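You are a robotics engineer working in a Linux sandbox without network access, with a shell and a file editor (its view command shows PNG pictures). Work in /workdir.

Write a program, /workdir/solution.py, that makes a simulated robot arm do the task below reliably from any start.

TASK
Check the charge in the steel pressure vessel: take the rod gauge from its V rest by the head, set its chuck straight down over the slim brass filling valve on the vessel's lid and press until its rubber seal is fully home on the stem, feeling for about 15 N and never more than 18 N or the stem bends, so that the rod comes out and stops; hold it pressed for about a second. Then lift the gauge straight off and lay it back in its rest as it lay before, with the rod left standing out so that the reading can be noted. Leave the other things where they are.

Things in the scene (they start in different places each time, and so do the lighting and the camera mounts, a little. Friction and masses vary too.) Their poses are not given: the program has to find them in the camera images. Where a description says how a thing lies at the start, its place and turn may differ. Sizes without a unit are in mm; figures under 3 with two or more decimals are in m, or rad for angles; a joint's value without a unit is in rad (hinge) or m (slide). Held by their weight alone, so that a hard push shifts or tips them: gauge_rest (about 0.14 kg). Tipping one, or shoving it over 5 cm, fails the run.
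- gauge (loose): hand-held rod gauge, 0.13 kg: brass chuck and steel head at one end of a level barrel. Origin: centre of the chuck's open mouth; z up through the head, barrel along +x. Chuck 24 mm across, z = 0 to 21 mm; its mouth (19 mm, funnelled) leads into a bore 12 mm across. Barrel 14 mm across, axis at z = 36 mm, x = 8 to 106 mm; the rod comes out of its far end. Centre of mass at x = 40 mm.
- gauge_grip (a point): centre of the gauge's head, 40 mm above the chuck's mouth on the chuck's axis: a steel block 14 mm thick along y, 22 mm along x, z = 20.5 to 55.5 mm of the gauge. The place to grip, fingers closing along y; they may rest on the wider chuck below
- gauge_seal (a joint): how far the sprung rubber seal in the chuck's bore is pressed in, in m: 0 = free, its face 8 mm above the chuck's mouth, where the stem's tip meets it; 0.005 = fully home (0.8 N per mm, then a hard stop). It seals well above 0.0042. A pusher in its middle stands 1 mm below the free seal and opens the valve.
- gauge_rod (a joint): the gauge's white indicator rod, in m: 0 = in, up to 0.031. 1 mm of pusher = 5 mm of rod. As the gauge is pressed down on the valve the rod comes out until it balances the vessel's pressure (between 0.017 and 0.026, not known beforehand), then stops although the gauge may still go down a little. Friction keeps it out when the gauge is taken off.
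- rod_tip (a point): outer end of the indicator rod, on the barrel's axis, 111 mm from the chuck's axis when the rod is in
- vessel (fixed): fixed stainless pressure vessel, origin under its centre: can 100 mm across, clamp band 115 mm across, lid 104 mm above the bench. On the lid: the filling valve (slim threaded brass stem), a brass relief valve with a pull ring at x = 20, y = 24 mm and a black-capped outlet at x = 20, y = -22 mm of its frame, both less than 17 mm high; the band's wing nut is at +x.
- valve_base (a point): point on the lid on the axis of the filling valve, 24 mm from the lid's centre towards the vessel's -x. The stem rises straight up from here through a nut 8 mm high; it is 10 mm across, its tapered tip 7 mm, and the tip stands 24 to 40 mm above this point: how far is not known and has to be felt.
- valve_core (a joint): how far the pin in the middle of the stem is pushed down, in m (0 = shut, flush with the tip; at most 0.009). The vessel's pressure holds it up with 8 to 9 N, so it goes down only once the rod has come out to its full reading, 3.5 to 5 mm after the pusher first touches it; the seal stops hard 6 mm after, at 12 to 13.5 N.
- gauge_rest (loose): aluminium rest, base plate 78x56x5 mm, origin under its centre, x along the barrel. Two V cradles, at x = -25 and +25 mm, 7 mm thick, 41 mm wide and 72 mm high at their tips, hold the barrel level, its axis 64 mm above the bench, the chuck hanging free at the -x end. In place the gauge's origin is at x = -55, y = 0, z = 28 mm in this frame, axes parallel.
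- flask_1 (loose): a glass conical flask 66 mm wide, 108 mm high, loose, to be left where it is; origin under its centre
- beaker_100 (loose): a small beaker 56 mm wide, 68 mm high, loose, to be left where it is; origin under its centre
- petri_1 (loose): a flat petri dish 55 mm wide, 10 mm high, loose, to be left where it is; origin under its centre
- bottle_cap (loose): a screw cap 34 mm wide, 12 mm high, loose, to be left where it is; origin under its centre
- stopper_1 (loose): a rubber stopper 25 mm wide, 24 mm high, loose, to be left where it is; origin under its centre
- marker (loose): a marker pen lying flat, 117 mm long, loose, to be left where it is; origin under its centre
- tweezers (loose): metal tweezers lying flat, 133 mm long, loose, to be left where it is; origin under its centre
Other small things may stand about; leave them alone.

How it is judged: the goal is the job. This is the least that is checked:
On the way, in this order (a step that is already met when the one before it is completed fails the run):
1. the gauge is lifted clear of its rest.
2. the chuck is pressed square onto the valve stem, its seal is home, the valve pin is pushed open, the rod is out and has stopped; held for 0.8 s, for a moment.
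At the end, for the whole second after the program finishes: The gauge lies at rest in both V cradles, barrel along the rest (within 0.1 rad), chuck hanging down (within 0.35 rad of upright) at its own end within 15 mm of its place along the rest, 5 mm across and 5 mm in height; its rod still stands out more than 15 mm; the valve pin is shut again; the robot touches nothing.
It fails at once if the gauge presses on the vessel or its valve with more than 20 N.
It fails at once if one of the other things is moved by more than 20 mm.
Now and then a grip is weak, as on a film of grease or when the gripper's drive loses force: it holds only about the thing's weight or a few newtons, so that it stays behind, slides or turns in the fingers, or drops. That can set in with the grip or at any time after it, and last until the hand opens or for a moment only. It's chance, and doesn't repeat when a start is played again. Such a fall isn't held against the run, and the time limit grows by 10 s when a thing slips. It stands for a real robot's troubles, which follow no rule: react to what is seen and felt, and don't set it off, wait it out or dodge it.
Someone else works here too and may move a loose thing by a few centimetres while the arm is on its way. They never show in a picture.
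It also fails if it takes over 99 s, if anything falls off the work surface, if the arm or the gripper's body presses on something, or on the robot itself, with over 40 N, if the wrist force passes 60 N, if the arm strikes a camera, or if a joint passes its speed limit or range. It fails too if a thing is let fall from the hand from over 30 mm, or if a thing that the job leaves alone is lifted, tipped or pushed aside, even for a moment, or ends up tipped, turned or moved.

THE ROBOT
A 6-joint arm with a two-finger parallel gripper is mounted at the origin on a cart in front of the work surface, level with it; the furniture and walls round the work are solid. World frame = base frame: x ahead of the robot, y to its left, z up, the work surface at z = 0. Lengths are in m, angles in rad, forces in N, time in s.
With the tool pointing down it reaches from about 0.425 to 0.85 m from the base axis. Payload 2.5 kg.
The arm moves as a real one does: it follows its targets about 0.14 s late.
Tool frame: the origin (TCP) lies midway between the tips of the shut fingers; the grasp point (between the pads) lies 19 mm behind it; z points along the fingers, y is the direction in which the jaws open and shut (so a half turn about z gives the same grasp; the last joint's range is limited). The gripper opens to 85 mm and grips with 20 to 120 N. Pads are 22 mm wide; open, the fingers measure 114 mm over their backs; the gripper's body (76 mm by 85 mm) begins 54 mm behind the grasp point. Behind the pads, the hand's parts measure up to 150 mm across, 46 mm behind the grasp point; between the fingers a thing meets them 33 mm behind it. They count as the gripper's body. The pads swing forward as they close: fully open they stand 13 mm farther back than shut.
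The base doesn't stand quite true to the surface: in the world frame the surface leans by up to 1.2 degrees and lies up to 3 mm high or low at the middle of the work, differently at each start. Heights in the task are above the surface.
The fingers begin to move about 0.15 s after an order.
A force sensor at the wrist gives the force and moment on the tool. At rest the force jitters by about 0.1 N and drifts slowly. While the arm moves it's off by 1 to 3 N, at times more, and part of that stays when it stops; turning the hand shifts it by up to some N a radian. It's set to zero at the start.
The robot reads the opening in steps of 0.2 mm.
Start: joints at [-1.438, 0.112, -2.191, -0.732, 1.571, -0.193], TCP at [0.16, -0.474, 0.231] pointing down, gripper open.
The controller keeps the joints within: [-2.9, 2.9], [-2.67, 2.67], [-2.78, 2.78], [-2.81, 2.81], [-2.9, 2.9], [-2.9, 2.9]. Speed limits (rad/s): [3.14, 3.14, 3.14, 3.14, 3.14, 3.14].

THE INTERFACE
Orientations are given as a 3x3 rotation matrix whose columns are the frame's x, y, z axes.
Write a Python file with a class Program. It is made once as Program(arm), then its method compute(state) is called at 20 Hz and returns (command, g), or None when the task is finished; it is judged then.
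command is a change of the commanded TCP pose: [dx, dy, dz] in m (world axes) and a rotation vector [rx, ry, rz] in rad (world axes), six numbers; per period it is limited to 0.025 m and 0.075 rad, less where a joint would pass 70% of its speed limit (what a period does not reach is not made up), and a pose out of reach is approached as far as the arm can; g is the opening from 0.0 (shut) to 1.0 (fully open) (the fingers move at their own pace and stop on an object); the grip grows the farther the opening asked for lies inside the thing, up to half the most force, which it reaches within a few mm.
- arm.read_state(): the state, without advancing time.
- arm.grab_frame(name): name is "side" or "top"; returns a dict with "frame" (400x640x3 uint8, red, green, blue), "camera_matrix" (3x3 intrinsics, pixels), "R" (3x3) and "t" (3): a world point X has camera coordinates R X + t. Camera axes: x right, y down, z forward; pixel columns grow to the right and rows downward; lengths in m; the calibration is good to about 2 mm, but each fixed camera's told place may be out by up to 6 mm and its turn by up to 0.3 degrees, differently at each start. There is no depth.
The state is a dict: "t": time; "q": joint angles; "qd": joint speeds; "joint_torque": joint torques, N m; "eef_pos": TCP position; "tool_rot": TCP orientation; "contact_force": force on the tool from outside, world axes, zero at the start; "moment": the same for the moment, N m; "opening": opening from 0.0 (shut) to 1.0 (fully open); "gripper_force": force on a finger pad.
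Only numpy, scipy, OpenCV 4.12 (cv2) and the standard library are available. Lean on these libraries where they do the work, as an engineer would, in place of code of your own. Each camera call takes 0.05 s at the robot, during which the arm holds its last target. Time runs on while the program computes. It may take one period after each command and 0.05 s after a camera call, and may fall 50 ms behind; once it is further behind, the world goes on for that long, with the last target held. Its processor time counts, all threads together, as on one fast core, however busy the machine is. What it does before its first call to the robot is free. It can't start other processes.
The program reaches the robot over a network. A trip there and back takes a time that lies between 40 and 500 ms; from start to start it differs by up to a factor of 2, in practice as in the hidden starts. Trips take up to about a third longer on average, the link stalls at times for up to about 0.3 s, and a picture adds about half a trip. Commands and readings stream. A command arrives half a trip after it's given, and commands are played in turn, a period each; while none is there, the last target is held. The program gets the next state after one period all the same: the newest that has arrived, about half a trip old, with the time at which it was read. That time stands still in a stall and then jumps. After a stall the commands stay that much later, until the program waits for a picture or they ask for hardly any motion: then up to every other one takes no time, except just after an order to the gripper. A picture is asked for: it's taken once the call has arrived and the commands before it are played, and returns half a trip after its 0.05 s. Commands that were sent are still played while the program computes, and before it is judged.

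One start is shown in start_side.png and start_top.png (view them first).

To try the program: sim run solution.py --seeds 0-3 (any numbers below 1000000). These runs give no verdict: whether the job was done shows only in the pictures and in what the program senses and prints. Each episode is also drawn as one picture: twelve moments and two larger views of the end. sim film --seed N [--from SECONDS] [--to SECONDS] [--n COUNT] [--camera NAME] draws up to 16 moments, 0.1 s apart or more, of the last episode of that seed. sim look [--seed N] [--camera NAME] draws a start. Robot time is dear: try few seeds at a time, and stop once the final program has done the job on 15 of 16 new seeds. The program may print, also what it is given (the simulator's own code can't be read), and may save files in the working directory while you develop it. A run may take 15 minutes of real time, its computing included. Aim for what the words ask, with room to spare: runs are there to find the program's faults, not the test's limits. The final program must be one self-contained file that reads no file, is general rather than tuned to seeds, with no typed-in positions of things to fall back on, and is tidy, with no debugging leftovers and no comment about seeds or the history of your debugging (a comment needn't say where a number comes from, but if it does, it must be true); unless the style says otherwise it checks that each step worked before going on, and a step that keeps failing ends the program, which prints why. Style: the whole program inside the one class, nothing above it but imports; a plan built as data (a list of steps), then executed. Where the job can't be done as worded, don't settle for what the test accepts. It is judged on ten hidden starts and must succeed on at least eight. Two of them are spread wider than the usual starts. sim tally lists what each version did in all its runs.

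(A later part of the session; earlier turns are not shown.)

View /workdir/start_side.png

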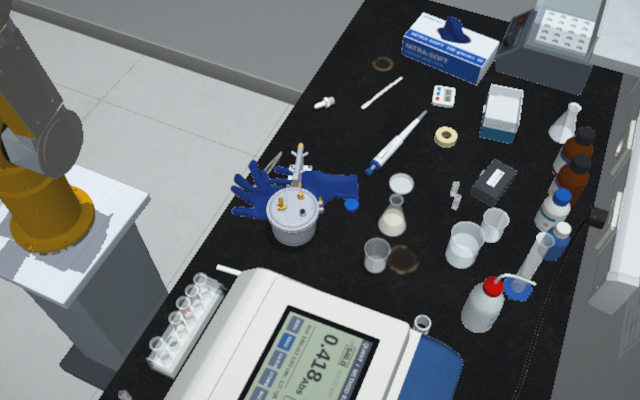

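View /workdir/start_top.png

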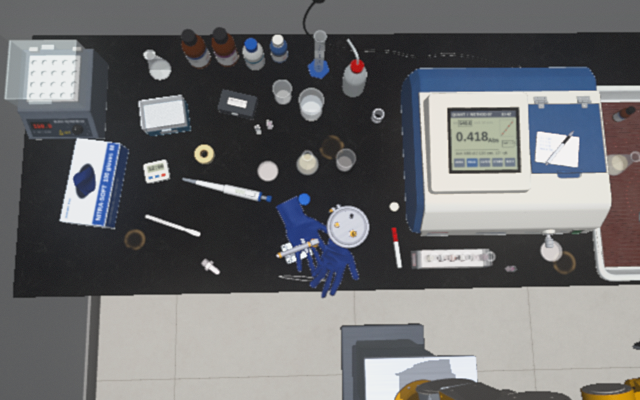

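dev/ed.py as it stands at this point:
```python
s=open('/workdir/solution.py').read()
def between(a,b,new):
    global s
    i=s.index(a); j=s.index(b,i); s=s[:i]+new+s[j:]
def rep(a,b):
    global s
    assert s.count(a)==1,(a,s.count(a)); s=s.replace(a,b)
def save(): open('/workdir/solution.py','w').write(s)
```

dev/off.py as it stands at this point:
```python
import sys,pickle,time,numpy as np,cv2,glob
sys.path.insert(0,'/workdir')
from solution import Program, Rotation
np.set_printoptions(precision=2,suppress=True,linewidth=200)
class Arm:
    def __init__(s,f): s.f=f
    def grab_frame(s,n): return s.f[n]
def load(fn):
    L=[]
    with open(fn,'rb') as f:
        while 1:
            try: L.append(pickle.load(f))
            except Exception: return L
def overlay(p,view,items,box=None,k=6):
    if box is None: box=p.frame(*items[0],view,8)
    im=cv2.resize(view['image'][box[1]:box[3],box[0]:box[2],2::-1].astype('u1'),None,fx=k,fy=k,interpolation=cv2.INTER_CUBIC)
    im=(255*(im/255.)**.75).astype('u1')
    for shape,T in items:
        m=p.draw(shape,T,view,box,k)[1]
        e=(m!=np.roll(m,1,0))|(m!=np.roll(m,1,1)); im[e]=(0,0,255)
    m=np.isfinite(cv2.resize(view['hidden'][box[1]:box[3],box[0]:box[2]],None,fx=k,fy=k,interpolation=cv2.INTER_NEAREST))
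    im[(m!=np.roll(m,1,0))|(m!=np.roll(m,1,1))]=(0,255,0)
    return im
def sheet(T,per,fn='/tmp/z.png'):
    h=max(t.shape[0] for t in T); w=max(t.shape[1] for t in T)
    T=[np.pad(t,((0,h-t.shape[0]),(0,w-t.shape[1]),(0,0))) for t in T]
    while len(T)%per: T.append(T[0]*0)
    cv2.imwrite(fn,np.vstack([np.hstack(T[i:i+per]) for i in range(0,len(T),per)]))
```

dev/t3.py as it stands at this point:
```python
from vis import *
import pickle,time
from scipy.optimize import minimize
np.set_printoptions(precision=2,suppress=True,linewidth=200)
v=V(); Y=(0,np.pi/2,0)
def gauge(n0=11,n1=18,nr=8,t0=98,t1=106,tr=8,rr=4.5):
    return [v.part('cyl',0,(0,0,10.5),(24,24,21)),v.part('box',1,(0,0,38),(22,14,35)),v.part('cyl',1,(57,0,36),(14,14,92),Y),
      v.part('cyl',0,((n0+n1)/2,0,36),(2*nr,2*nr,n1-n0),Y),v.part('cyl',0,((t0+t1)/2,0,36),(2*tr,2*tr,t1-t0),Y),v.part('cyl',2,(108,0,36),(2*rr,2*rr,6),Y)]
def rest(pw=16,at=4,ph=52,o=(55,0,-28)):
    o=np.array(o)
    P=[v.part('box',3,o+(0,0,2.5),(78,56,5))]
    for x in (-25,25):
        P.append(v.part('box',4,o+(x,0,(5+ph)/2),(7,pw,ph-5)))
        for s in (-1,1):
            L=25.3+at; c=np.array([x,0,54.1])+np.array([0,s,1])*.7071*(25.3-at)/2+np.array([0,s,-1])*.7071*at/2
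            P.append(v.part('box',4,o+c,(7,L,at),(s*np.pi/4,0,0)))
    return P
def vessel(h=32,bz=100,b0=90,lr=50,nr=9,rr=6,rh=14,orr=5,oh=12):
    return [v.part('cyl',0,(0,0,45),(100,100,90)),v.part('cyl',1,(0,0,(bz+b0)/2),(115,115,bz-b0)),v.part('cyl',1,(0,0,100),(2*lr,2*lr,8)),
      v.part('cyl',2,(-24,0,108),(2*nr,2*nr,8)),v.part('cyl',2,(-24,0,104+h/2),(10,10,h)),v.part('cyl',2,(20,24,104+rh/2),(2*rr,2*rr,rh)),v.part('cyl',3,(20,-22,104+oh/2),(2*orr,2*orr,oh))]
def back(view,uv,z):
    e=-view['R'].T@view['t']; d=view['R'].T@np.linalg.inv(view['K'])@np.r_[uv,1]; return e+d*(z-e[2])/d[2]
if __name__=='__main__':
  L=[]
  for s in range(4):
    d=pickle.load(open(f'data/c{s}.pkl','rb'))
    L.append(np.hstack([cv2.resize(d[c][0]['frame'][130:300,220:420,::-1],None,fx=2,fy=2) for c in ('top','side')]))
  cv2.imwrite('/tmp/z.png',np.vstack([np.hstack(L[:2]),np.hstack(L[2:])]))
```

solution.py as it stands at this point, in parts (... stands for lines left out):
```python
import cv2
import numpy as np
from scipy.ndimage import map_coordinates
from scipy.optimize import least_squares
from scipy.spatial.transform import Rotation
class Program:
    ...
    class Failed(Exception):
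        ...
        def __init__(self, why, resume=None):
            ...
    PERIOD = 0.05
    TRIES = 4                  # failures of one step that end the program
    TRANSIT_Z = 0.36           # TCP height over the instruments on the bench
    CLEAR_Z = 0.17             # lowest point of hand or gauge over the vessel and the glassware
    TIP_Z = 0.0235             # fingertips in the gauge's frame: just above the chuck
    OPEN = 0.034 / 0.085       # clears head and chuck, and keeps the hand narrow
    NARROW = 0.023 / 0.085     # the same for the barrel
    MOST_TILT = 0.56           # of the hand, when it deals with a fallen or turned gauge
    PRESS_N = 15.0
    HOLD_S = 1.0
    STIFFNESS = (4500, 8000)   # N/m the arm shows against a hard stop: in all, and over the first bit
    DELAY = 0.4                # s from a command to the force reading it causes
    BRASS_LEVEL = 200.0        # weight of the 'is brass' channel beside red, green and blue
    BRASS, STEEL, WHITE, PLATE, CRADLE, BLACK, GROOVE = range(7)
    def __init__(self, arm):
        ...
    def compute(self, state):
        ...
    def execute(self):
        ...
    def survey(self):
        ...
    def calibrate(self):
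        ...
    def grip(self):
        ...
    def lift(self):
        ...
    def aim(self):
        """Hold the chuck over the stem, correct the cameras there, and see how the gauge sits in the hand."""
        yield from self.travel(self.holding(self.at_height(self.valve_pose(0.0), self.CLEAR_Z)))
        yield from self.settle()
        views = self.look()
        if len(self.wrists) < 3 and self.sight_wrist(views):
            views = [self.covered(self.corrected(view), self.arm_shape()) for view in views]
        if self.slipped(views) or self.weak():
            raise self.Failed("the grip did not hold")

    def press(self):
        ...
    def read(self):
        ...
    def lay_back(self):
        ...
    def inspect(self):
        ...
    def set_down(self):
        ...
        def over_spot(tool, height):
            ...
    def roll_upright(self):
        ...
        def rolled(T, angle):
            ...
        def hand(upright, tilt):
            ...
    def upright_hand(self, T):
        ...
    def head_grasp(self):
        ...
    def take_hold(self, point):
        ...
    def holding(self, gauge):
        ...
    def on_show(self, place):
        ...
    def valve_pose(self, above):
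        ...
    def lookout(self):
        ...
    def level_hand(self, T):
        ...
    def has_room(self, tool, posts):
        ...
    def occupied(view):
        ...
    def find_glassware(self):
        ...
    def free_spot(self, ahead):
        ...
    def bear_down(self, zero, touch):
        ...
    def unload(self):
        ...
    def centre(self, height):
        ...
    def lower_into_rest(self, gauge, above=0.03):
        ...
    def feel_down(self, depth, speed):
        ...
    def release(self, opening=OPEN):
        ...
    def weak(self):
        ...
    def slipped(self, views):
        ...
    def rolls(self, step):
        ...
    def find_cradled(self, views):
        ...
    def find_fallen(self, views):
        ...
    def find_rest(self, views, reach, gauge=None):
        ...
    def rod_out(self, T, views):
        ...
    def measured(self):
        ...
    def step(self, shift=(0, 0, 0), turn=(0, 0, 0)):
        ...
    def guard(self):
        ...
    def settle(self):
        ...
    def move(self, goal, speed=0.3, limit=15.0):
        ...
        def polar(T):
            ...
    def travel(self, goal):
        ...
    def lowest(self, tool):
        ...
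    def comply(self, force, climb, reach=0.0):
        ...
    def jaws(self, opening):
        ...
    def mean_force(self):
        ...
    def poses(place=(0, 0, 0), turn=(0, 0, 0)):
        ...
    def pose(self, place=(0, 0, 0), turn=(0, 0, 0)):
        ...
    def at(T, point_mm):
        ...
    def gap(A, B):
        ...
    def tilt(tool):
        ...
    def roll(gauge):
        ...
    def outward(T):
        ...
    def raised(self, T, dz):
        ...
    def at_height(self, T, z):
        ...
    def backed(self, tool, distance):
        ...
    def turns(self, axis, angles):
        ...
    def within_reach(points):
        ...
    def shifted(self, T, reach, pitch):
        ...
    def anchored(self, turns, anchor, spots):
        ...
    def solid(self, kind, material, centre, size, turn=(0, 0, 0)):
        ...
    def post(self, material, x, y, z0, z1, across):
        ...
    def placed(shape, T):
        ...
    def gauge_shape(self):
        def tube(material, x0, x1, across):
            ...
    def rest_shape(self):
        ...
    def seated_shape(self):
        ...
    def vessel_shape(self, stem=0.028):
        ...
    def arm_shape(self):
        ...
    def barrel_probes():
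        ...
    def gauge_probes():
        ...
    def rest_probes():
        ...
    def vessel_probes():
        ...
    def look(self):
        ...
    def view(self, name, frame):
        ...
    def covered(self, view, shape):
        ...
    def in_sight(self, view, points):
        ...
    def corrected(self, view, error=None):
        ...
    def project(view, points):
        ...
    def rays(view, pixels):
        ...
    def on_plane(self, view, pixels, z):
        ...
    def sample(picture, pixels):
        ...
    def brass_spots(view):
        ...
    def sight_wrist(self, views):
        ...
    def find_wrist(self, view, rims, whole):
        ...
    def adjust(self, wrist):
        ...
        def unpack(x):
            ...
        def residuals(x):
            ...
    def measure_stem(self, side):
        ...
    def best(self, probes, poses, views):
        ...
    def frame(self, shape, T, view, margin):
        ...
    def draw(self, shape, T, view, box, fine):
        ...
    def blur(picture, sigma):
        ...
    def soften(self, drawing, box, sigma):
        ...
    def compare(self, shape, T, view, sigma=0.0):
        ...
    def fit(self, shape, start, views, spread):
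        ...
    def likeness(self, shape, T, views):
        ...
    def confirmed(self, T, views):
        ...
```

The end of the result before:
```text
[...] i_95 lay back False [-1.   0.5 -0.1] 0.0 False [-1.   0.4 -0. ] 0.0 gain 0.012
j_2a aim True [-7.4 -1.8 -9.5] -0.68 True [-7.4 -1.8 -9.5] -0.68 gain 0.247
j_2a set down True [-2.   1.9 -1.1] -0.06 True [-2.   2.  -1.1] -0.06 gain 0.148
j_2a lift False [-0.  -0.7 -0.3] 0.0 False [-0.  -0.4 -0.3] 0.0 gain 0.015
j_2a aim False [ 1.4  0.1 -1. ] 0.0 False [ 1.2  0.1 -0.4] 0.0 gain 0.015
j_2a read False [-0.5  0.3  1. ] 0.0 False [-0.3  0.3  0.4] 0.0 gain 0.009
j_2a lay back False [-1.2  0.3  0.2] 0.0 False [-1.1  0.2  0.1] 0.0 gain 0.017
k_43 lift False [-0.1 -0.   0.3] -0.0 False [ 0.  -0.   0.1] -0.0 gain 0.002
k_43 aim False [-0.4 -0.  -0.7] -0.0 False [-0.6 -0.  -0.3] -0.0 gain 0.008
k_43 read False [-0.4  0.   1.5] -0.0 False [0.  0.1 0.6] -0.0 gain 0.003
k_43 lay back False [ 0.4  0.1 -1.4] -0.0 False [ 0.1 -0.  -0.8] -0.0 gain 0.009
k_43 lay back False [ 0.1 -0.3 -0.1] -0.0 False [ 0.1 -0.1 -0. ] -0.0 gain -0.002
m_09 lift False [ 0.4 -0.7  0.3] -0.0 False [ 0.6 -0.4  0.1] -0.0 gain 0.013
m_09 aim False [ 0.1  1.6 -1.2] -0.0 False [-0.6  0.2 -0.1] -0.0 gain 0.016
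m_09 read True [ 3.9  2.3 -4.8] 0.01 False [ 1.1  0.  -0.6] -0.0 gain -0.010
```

```bash
cd /workdir/dev && PYTHONPATH=. python3 - <<'EOF'
from ed import *
rep('''        if len(self.wrists) < 3 and self.sight_wrist(views):
            views = [self.covered(self.corrected(view), self.arm_shape()) for view in views]
        if self.slipped(views) or self.weak():
''','''        self.sight_wrist(views)    # if that fails, the first correction is kept
        if self.slipped([self.corrected(view) for view in views]) or self.weak():
''')
save()
EOF
cd ..; awk 'length>120{print NR": "length}' solution.py; sim run solution.py --seeds 107-110 2>&1 | tee dev/runs/final3.txt
```

```text
seed 107: ran (50.26 s, 1.48 s of it while the program computed)
  peaks (forces smoothed over 0.04 s; joint_speed as a share of its limit): {'wrist_N': 14.59, 'joint_speed': 0.38}
  printed:
    33.2 s: held at 15.4 N (at most 15.4 N), 6.7 mm below the first touch.
    47.6 s: the gauge is back in its rest, 1.4 mm from its first place along it, with the rod out.
seed 108: ran (49.4 s, 1.37 s of it while the program computed)
  peaks (forces smoothed over 0.04 s; joint_speed as a share of its limit): {'wrist_N': 14.25, 'joint_speed': 0.34}
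  printed:
    31.6 s: held at 15.4 N (at most 15.5 N), 6.6 mm below the first touch.
    47.2 s: the gauge is back in its rest, 0.6 mm from its first place along it, with the rod out.
seed 109: ran (65.78 s, 1.05 s of it while the program computed)
  peaks (forces smoothed over 0.04 s; joint_speed as a share of its limit): {'wrist_N': 15.67, 'joint_speed': 0.32}
  printed:
    36.3 s: held at 15.0 N (at most 15.2 N), 6.5 mm below the first touch.
    47.5 s: held at 15.5 N (at most 15.6 N), 7.3 mm below the first touch.
    63.4 s: the gauge is back in its rest, 0.6 mm from its first place along it, with the rod out.
seed 110: ran (52.58 s, 1.54 s of it while the program computed)
  peaks (forces smoothed over 0.04 s; joint_speed as a share of its limit): {'wrist_N': 14.56, 'joint_speed': 0.36}
  printed:
    33.5 s: held at 15.5 N (at most 15.5 N), 6.7 mm below the first touch.
    50.2 s: the gauge is back in its rest, 1.3 mm from its first place along it, with the rod out.
seed 107 drawn, picture: /workdir/pics/film_42_107.png
seed 108 drawn, picture: /workdir/pics/film_42_108.png
seed 109 drawn, picture: /workdir/pics/film_42_109.png
seed 110 drawn, picture: /workdir/pics/film_42_110.png
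4 run
```

View /workdir/pics/film_42_109.png

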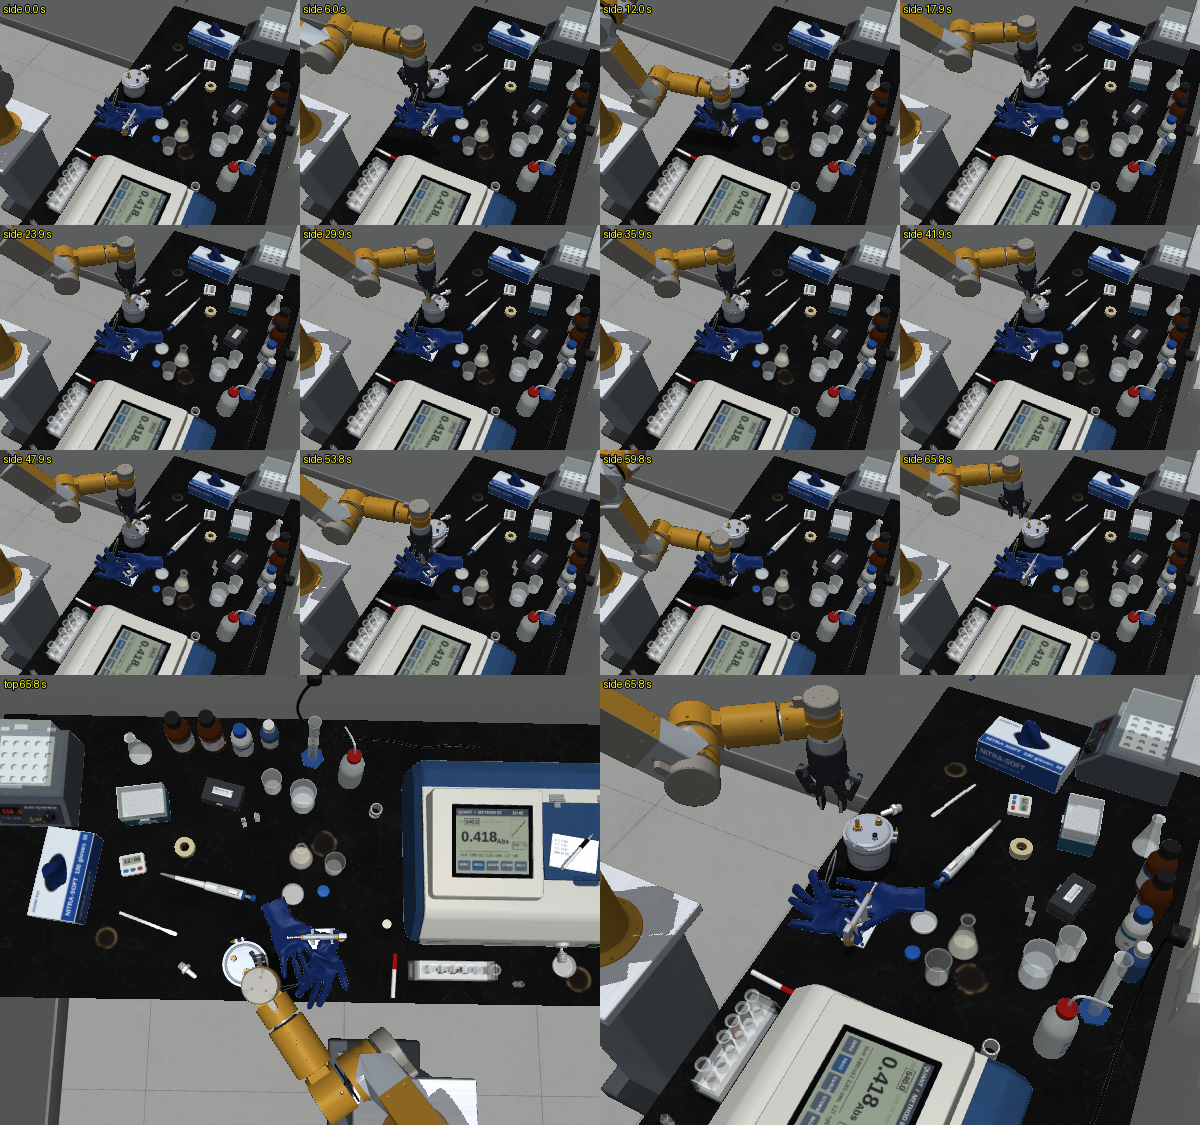

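```bash
cd /workdir; sim run solution.py --seeds 111-114 2>&1 | tee dev/runs/final4.txt
```

```text
seed 111: ran (52.02 s, 0.88 s of it while the program computed)
  peaks (forces smoothed over 0.04 s; joint_speed as a share of its limit): {'wrist_N': 13.94, 'joint_speed': 0.4}
  printed:
    34.0 s: held at 15.3 N (at most 15.4 N), 6.7 mm below the first touch.
    49.8 s: the gauge is back in its rest, 0.2 mm from its first place along it, with the rod out.
seed 112: ran (65.52 s, 0.68 s of it while the program computed)
  peaks (forces smoothed over 0.04 s; joint_speed as a share of its limit): {'wrist_N': 15.57, 'joint_speed': 0.3}
  printed:
    34.7 s: held at 15.3 N (at most 15.5 N), 6.5 mm below the first touch.
    47.8 s: held at 15.7 N (at most 15.7 N), 6.9 mm below the first touch.
    63.2 s: the gauge is back in its rest, 0.5 mm from its first place along it, with the rod out.
seed 113: ran (46.61 s, 1.75 s of it while the program computed)
  peaks (forces smoothed over 0.04 s; joint_speed as a share of its limit): {'wrist_N': 15.21, 'joint_speed': 0.3}
  printed:
    30.4 s: held at 15.6 N (at most 15.7 N), 6.7 mm below the first touch.
    44.3 s: the gauge is back in its rest, 0.4 mm from its first place along it, with the rod out.
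seed 114: ran (46.98 s, 0.75 s of it while the program computed)
  peaks (forces smoothed over 0.04 s; joint_speed as a share of its limit): {'wrist_N': 14.94, 'joint_speed': 0.28}
  printed:
    30.5 s: held at 15.4 N (at most 15.5 N), 6.6 mm below the first touch.
    45.0 s: the gauge is back in its rest, 0.2 mm from its first place along it, with the rod out.
seed 111 drawn, picture: /workdir/pics/film_46_111.png
seed 112 drawn, picture: /workdir/pics/film_46_112.png
seed 113 drawn, picture: /workdir/pics/film_46_113.png
seed 114 drawn, picture: /workdir/pics/film_46_114.png
4 run
```

```bash
cd /workdir; sim run solution.py --seeds 115-118 2>&1 | tee dev/runs/final5.txt
```

```text
seed 115: ran (49.03 s, 1.62 s of it while the program computed)
  peaks (forces smoothed over 0.04 s; joint_speed as a share of its limit): {'wrist_N': 14.56, 'joint_speed': 0.28}
  printed:
    31.2 s: held at 15.2 N (at most 15.3 N), 6.7 mm below the first touch.
    46.9 s: the gauge is back in its rest, 0.3 mm from its first place along it, with the rod out.
seed 116: ran (50.13 s, 1.26 s of it while the program computed)
  peaks (forces smoothed over 0.04 s; joint_speed as a share of its limit): {'wrist_N': 15.49, 'joint_speed': 0.33}
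  printed:
    32.5 s: held at 15.8 N (at most 15.8 N), 6.7 mm below the first touch.
    47.8 s: the gauge is back in its rest, 0.4 mm from its first place along it, with the rod out.
seed 117: ran (49.18 s, 0.94 s of it while the program computed)
  peaks (forces smoothed over 0.04 s; joint_speed as a share of its limit): {'wrist_N': 15.18, 'joint_speed': 0.31}
  printed:
    31.4 s: held at 15.7 N (at most 15.8 N), 6.7 mm below the first touch.
    46.8 s: the gauge is back in its rest, 1.0 mm from its first place along it, with the rod out.
seed 118: ran (50.13 s, 1.41 s of it while the program computed)
  peaks (forces smoothed over 0.04 s; joint_speed as a share of its limit): {'wrist_N': 15.26, 'joint_speed': 0.4}
  printed:
    32.1 s: held at 15.6 N (at most 15.7 N), 6.7 mm below the first touch.
    47.8 s: the gauge is back in its rest, 1.0 mm from its first place along it, with the rod out.
seed 115 drawn, picture: /workdir/pics/film_50_115.png
seed 116 drawn, picture: /workdir/pics/film_50_116.png
seed 117 drawn, picture: /workdir/pics/film_50_117.png
seed 118 drawn, picture: /workdir/pics/film_50_118.png
4 run
```

```bash
cd /workdir; sim run solution.py --seeds 119-122 2>&1 | tee dev/runs/final6.txt
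```

```text
seed 119: ran (45.78 s, 1.48 s of it while the program computed)
  peaks (forces smoothed over 0.04 s; joint_speed as a share of its limit): {'wrist_N': 14.21, 'joint_speed': 0.31}
  printed:
    29.9 s: held at 15.4 N (at most 15.5 N), 6.7 mm below the first touch.
    43.6 s: the gauge is back in its rest, 1.9 mm from its first place along it, with the rod out.
seed 120: ran (51.12 s, 1.18 s of it while the program computed)
  peaks (forces smoothed over 0.04 s; joint_speed as a share of its limit): {'wrist_N': 14.18, 'joint_speed': 0.3}
  printed:
    34.3 s: held at 15.5 N (at most 15.6 N), 6.6 mm below the first touch.
    48.9 s: the gauge is back in its rest, 0.8 mm from its first place along it, with the rod out.
seed 121: ran (53.47 s, 1.32 s of it while the program computed)
  peaks (forces smoothed over 0.04 s; joint_speed as a share of its limit): {'wrist_N': 15.4, 'joint_speed': 0.32}
  printed:
    35.3 s: held at 15.8 N (at most 15.8 N), 6.6 mm below the first touch.
    51.0 s: the gauge is back in its rest, 0.3 mm from its first place along it, with the rod out.
seed 122: ran (49.9 s, 1.27 s of it while the program computed)
  peaks (forces smoothed over 0.04 s; joint_speed as a share of its limit): {'wrist_N': 14.31, 'joint_speed': 0.29}
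  printed:
    32.8 s: held at 15.5 N (at most 15.6 N), 6.6 mm below the first touch.
    47.5 s: the gauge is back in its rest, 1.3 mm from its first place along it, with the rod out.
seed 119 drawn, picture: /workdir/pics/film_54_119.png
seed 120 drawn, picture: /workdir/pics/film_54_120.png
seed 121 drawn, picture: /workdir/pics/film_54_121.png
seed 122 drawn, picture: /workdir/pics/film_54_122.png
4 run
```

```bash
cd /workdir; python3 - <<'EOF'
import cv2,glob,numpy as np
T=[]
for s in range(107,123):
    im=cv2.imread(glob.glob(f'pics/film_*_{s}.png')[0])
    c=cv2.resize(im[835:1015,190:420],None,fx=2,fy=2,interpolation=cv2.INTER_CUBIC)
    cv2.putText(c,str(s),(4,20),0,.7,(0,255,255),2); T.append(c)
cv2.imwrite('/tmp/z.png',np.vstack([np.hstack(T[i:i+4]) for i in range(0,16,4)]))
EOF
sim tally | tail -8; grep -n 'print(\|seed\|open(' solution.py; head -12 solution.py
```

View /tmp/z.png

```text
version 12, dev/w.py: 1 runs, on seeds 13; peak wrist force 23 N, highest fall 10 mm, largest shift of a thing to be left alone 78 mm
version 13, dev/w.py: 1 runs, on seeds 11; peak wrist force 14 N, highest fall 1 mm, largest shift of a thing to be left alone 0 mm
version 14, dev/w.py: 1 runs, on seeds 15; peak wrist force 15 N, highest fall 0 mm, largest shift of a thing to be left alone 0 mm
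version 15, solution.py: 4 runs, on seeds 100-103; peak wrist force 15 N, highest fall 0 mm, largest shift of a thing to be left alone 0 mm
version 16, dev/w.py: 1 runs, on seeds 101; peak wrist force 4 N, highest fall 0 mm, largest shift of a thing to be left alone 0 mm
version 17, solution.py: 4 runs, on seeds 101,104-106; peak wrist force 15 N, highest fall 0 mm, largest shift of a thing to be left alone 0 mm
version 18, dev/w.py: 1 runs, on seeds 101; peak wrist force 14 N, highest fall 0 mm, largest shift of a thing to be left alone 0 mm
version 19, solution.py as it stands: 16 runs, on seeds 107-122; peak wrist force 16 N, highest fall 1 mm, largest shift of a thing to be left alone 0 mm
96:                print(f"{self.state['t']:.1f} s, {name}: {failure}")
98:                    print(f"Giving up: '{name}' failed {self.TRIES} times.")
102:        print(f"{self.state['t']:.1f} s: the gauge is back in its rest, {abs(slide) * 1000:.1f} mm "
461:        print(f"{self.state['t']:.1f} s: held at {final:.1f} N (at most {max(felt)[0]:.1f} N), "
import cv2
import numpy as np
from scipy.ndimage import map_coordinates
from scipy.optimize import least_squares
from scipy.spatial.transform import Rotation


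class Program:
    """Reads the vessel's pressure with the rod gauge and lays the gauge back in its rest.

    Poses are 4x4 matrices in m. Shapes and probe points are written in mm. Steps are
    generators that yield one command per period and raise Failed when a check fails.
```

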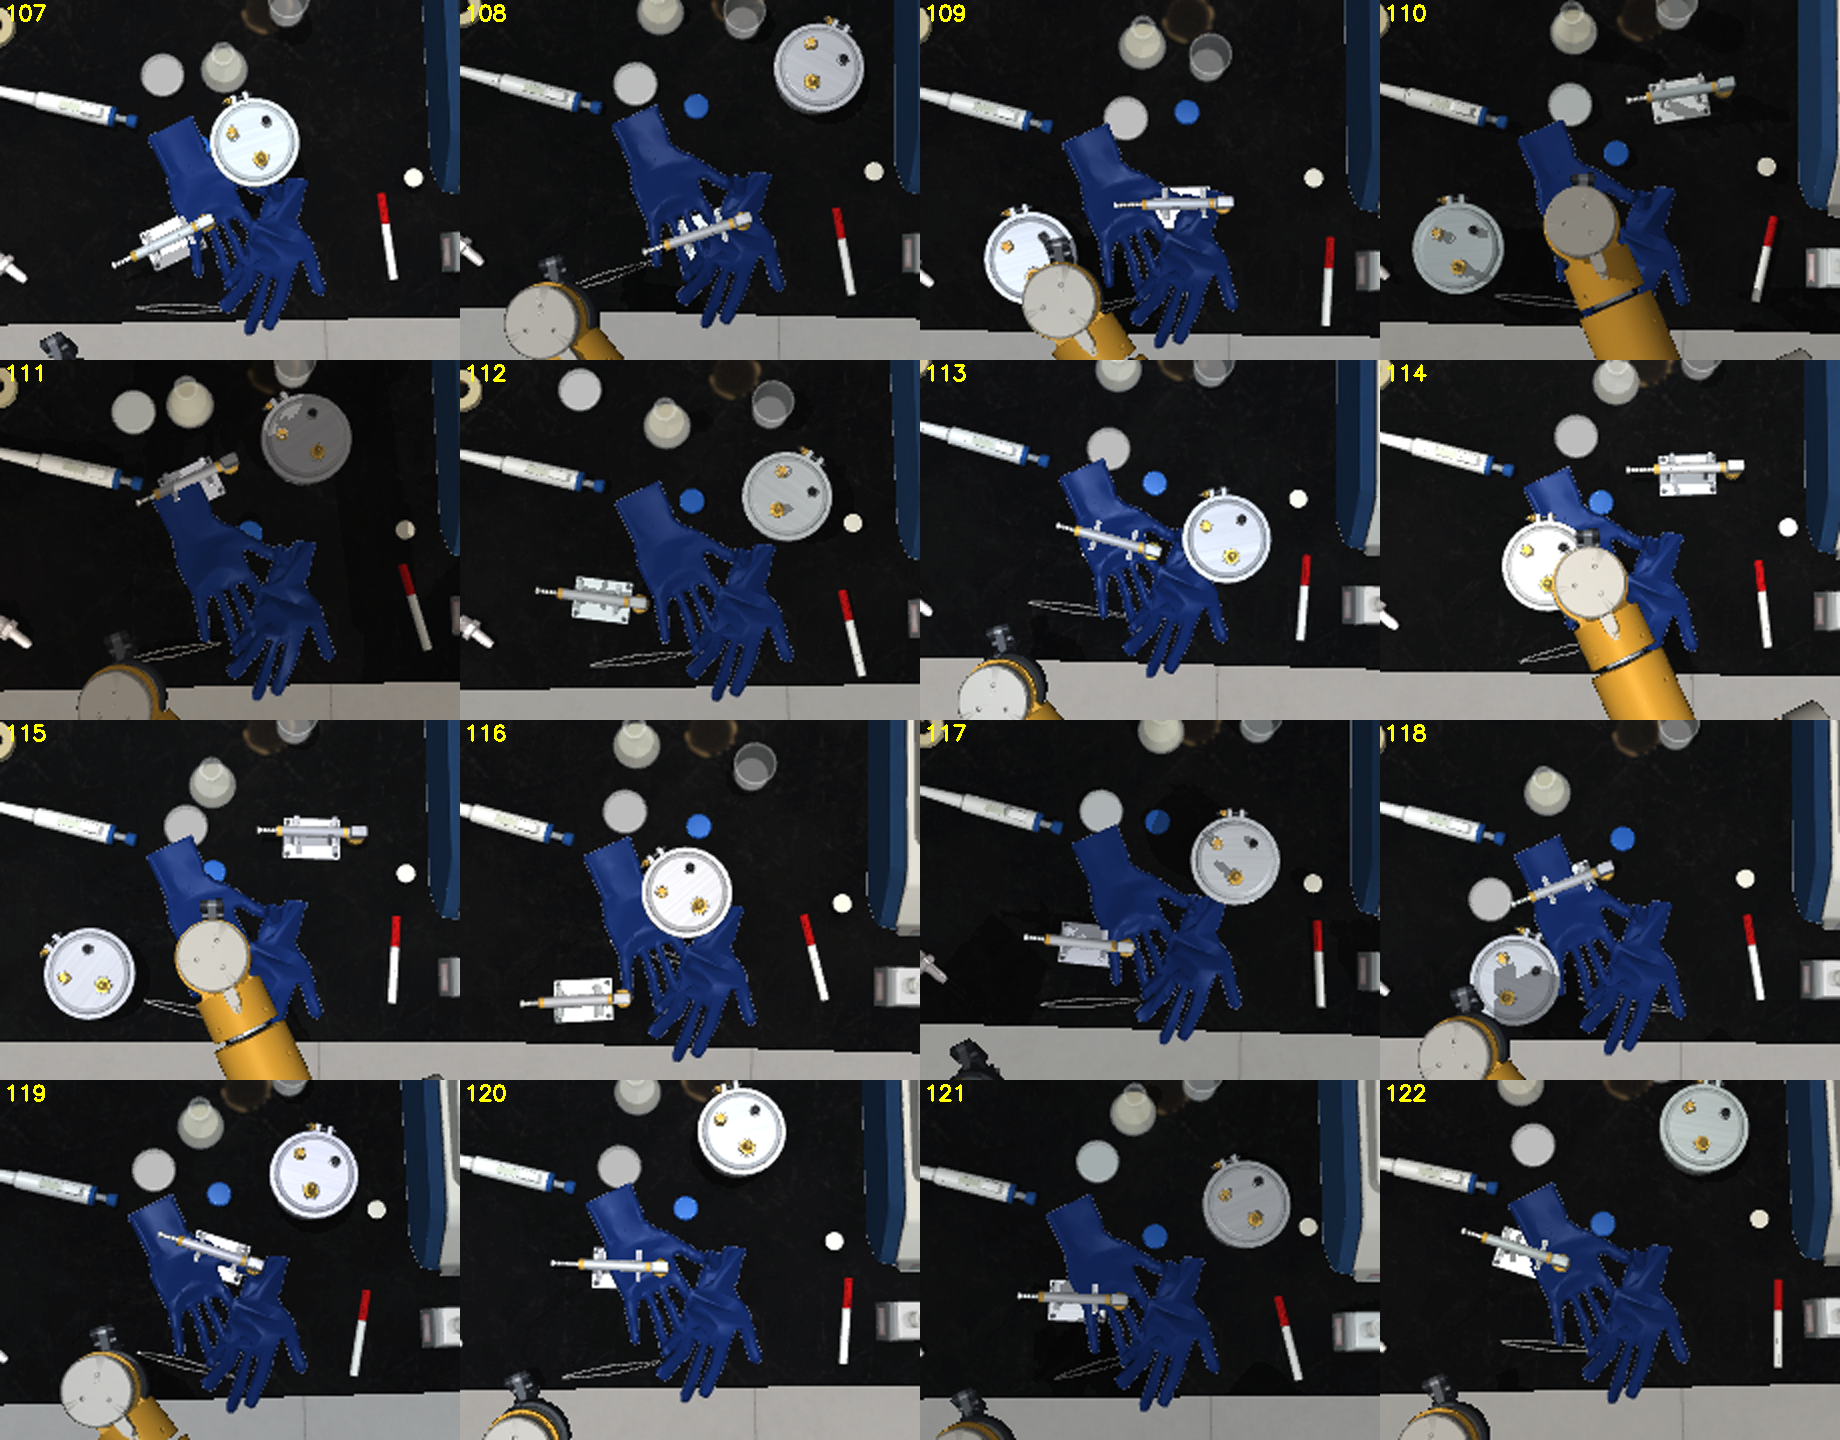

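```bash
cd /workdir/dev && cat > t18.py <<'EOF'
from off import *
for fn in sorted(glob.glob('runs/[efghij]_*.pkl')):
    P=[x for x in load(fn) if x[0]=='pic']
    I=[(a,b) for a,b in zip(P[::2],P[1::2]) if a[1]=='inspect']
    for a,b in I[:3]:
        p=Program(Arm({c[2]:c[3] for c in P[:2]})); p.state=P[0][4]
        g=[x for x in P if x[1]=='grip'][0][5]
        for k,v in g.items(): setattr(p,k,v)
        p.first_views=p.look(); p.glassware=p.find_glassware()
        for k,v in a[5].items(): setattr(p,k,v)
        p.arm=Arm({a[2]:a[3],b[2]:b[3]}); p.state=a[4]; p.tool=p.measured()
        p.travel=lambda T: iter(()); p.settle=lambda: iter(())
        try:
            try: next(p.inspect())
            except StopIteration as e: r=e.value
            msg=f'{r} roll {p.roll(p.gauge):.2f} z {p.gauge[2,3]*1000:.0f}'
            if r=='roll upright':
                next(p.roll_upright()); p.take_hold((55,0,36)); msg+=' -> grasp planned'
            p.free_spot(np.array([0,1.,0]))
        except Program.Failed as e: msg+=' -> FAILED: %s'%e
        print(fn[5:9],'%.0f'%a[4]['t'],msg); msg=''
EOF
OMP_NUM_THREADS=1 python3 t18.py; cd ..; sim tally | tail -1
```

```text
e_18 21 roll upright roll 1.77 z 24 -> grasp planned
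e_18 32 roll upright roll 1.79 z 23 -> grasp planned
e_18 43 roll upright roll 1.63 z 20 -> grasp planned
e_5b 24 roll upright roll 1.87 z 25 -> grasp planned
e_5b 43 grip roll -0.21 z 32
e_5b 85 grip roll 0.00 z 31
f_18 24 grip roll -0.01 z 12
f_18 64 grip roll 0.00 z 34
g_18 19 grip roll 0.00 z 34
g_18 36 grip roll -0.00 z 12
g_18 76 grip roll -0.00 z 34
h_95 22 roll upright roll -1.85 z 20 -> grasp planned
h_95 26 roll upright roll -1.88 z 21 -> grasp planned
h_95 27 roll upright roll -1.85 z 20 -> grasp planned
i_95 23 roll upright roll 1.75 z 14 -> FAILED: no room for the hand at the fallen gauge
i_95 32 roll upright roll 1.81 z 17 -> FAILED: no room for the hand at the fallen gauge
i_95 44 roll upright roll 1.79 z 16 -> FAILED: no room for the hand at the fallen gauge
j_2a 30 grip roll 0.01 z 1
j_2a 77 grip roll -0.00 z 26
version 19, solution.py as it stands: 16 runs, on seeds 107-122; peak wrist force 16 N, highest fall 1 mm, largest shift of a thing to be left alone 0 mm
```

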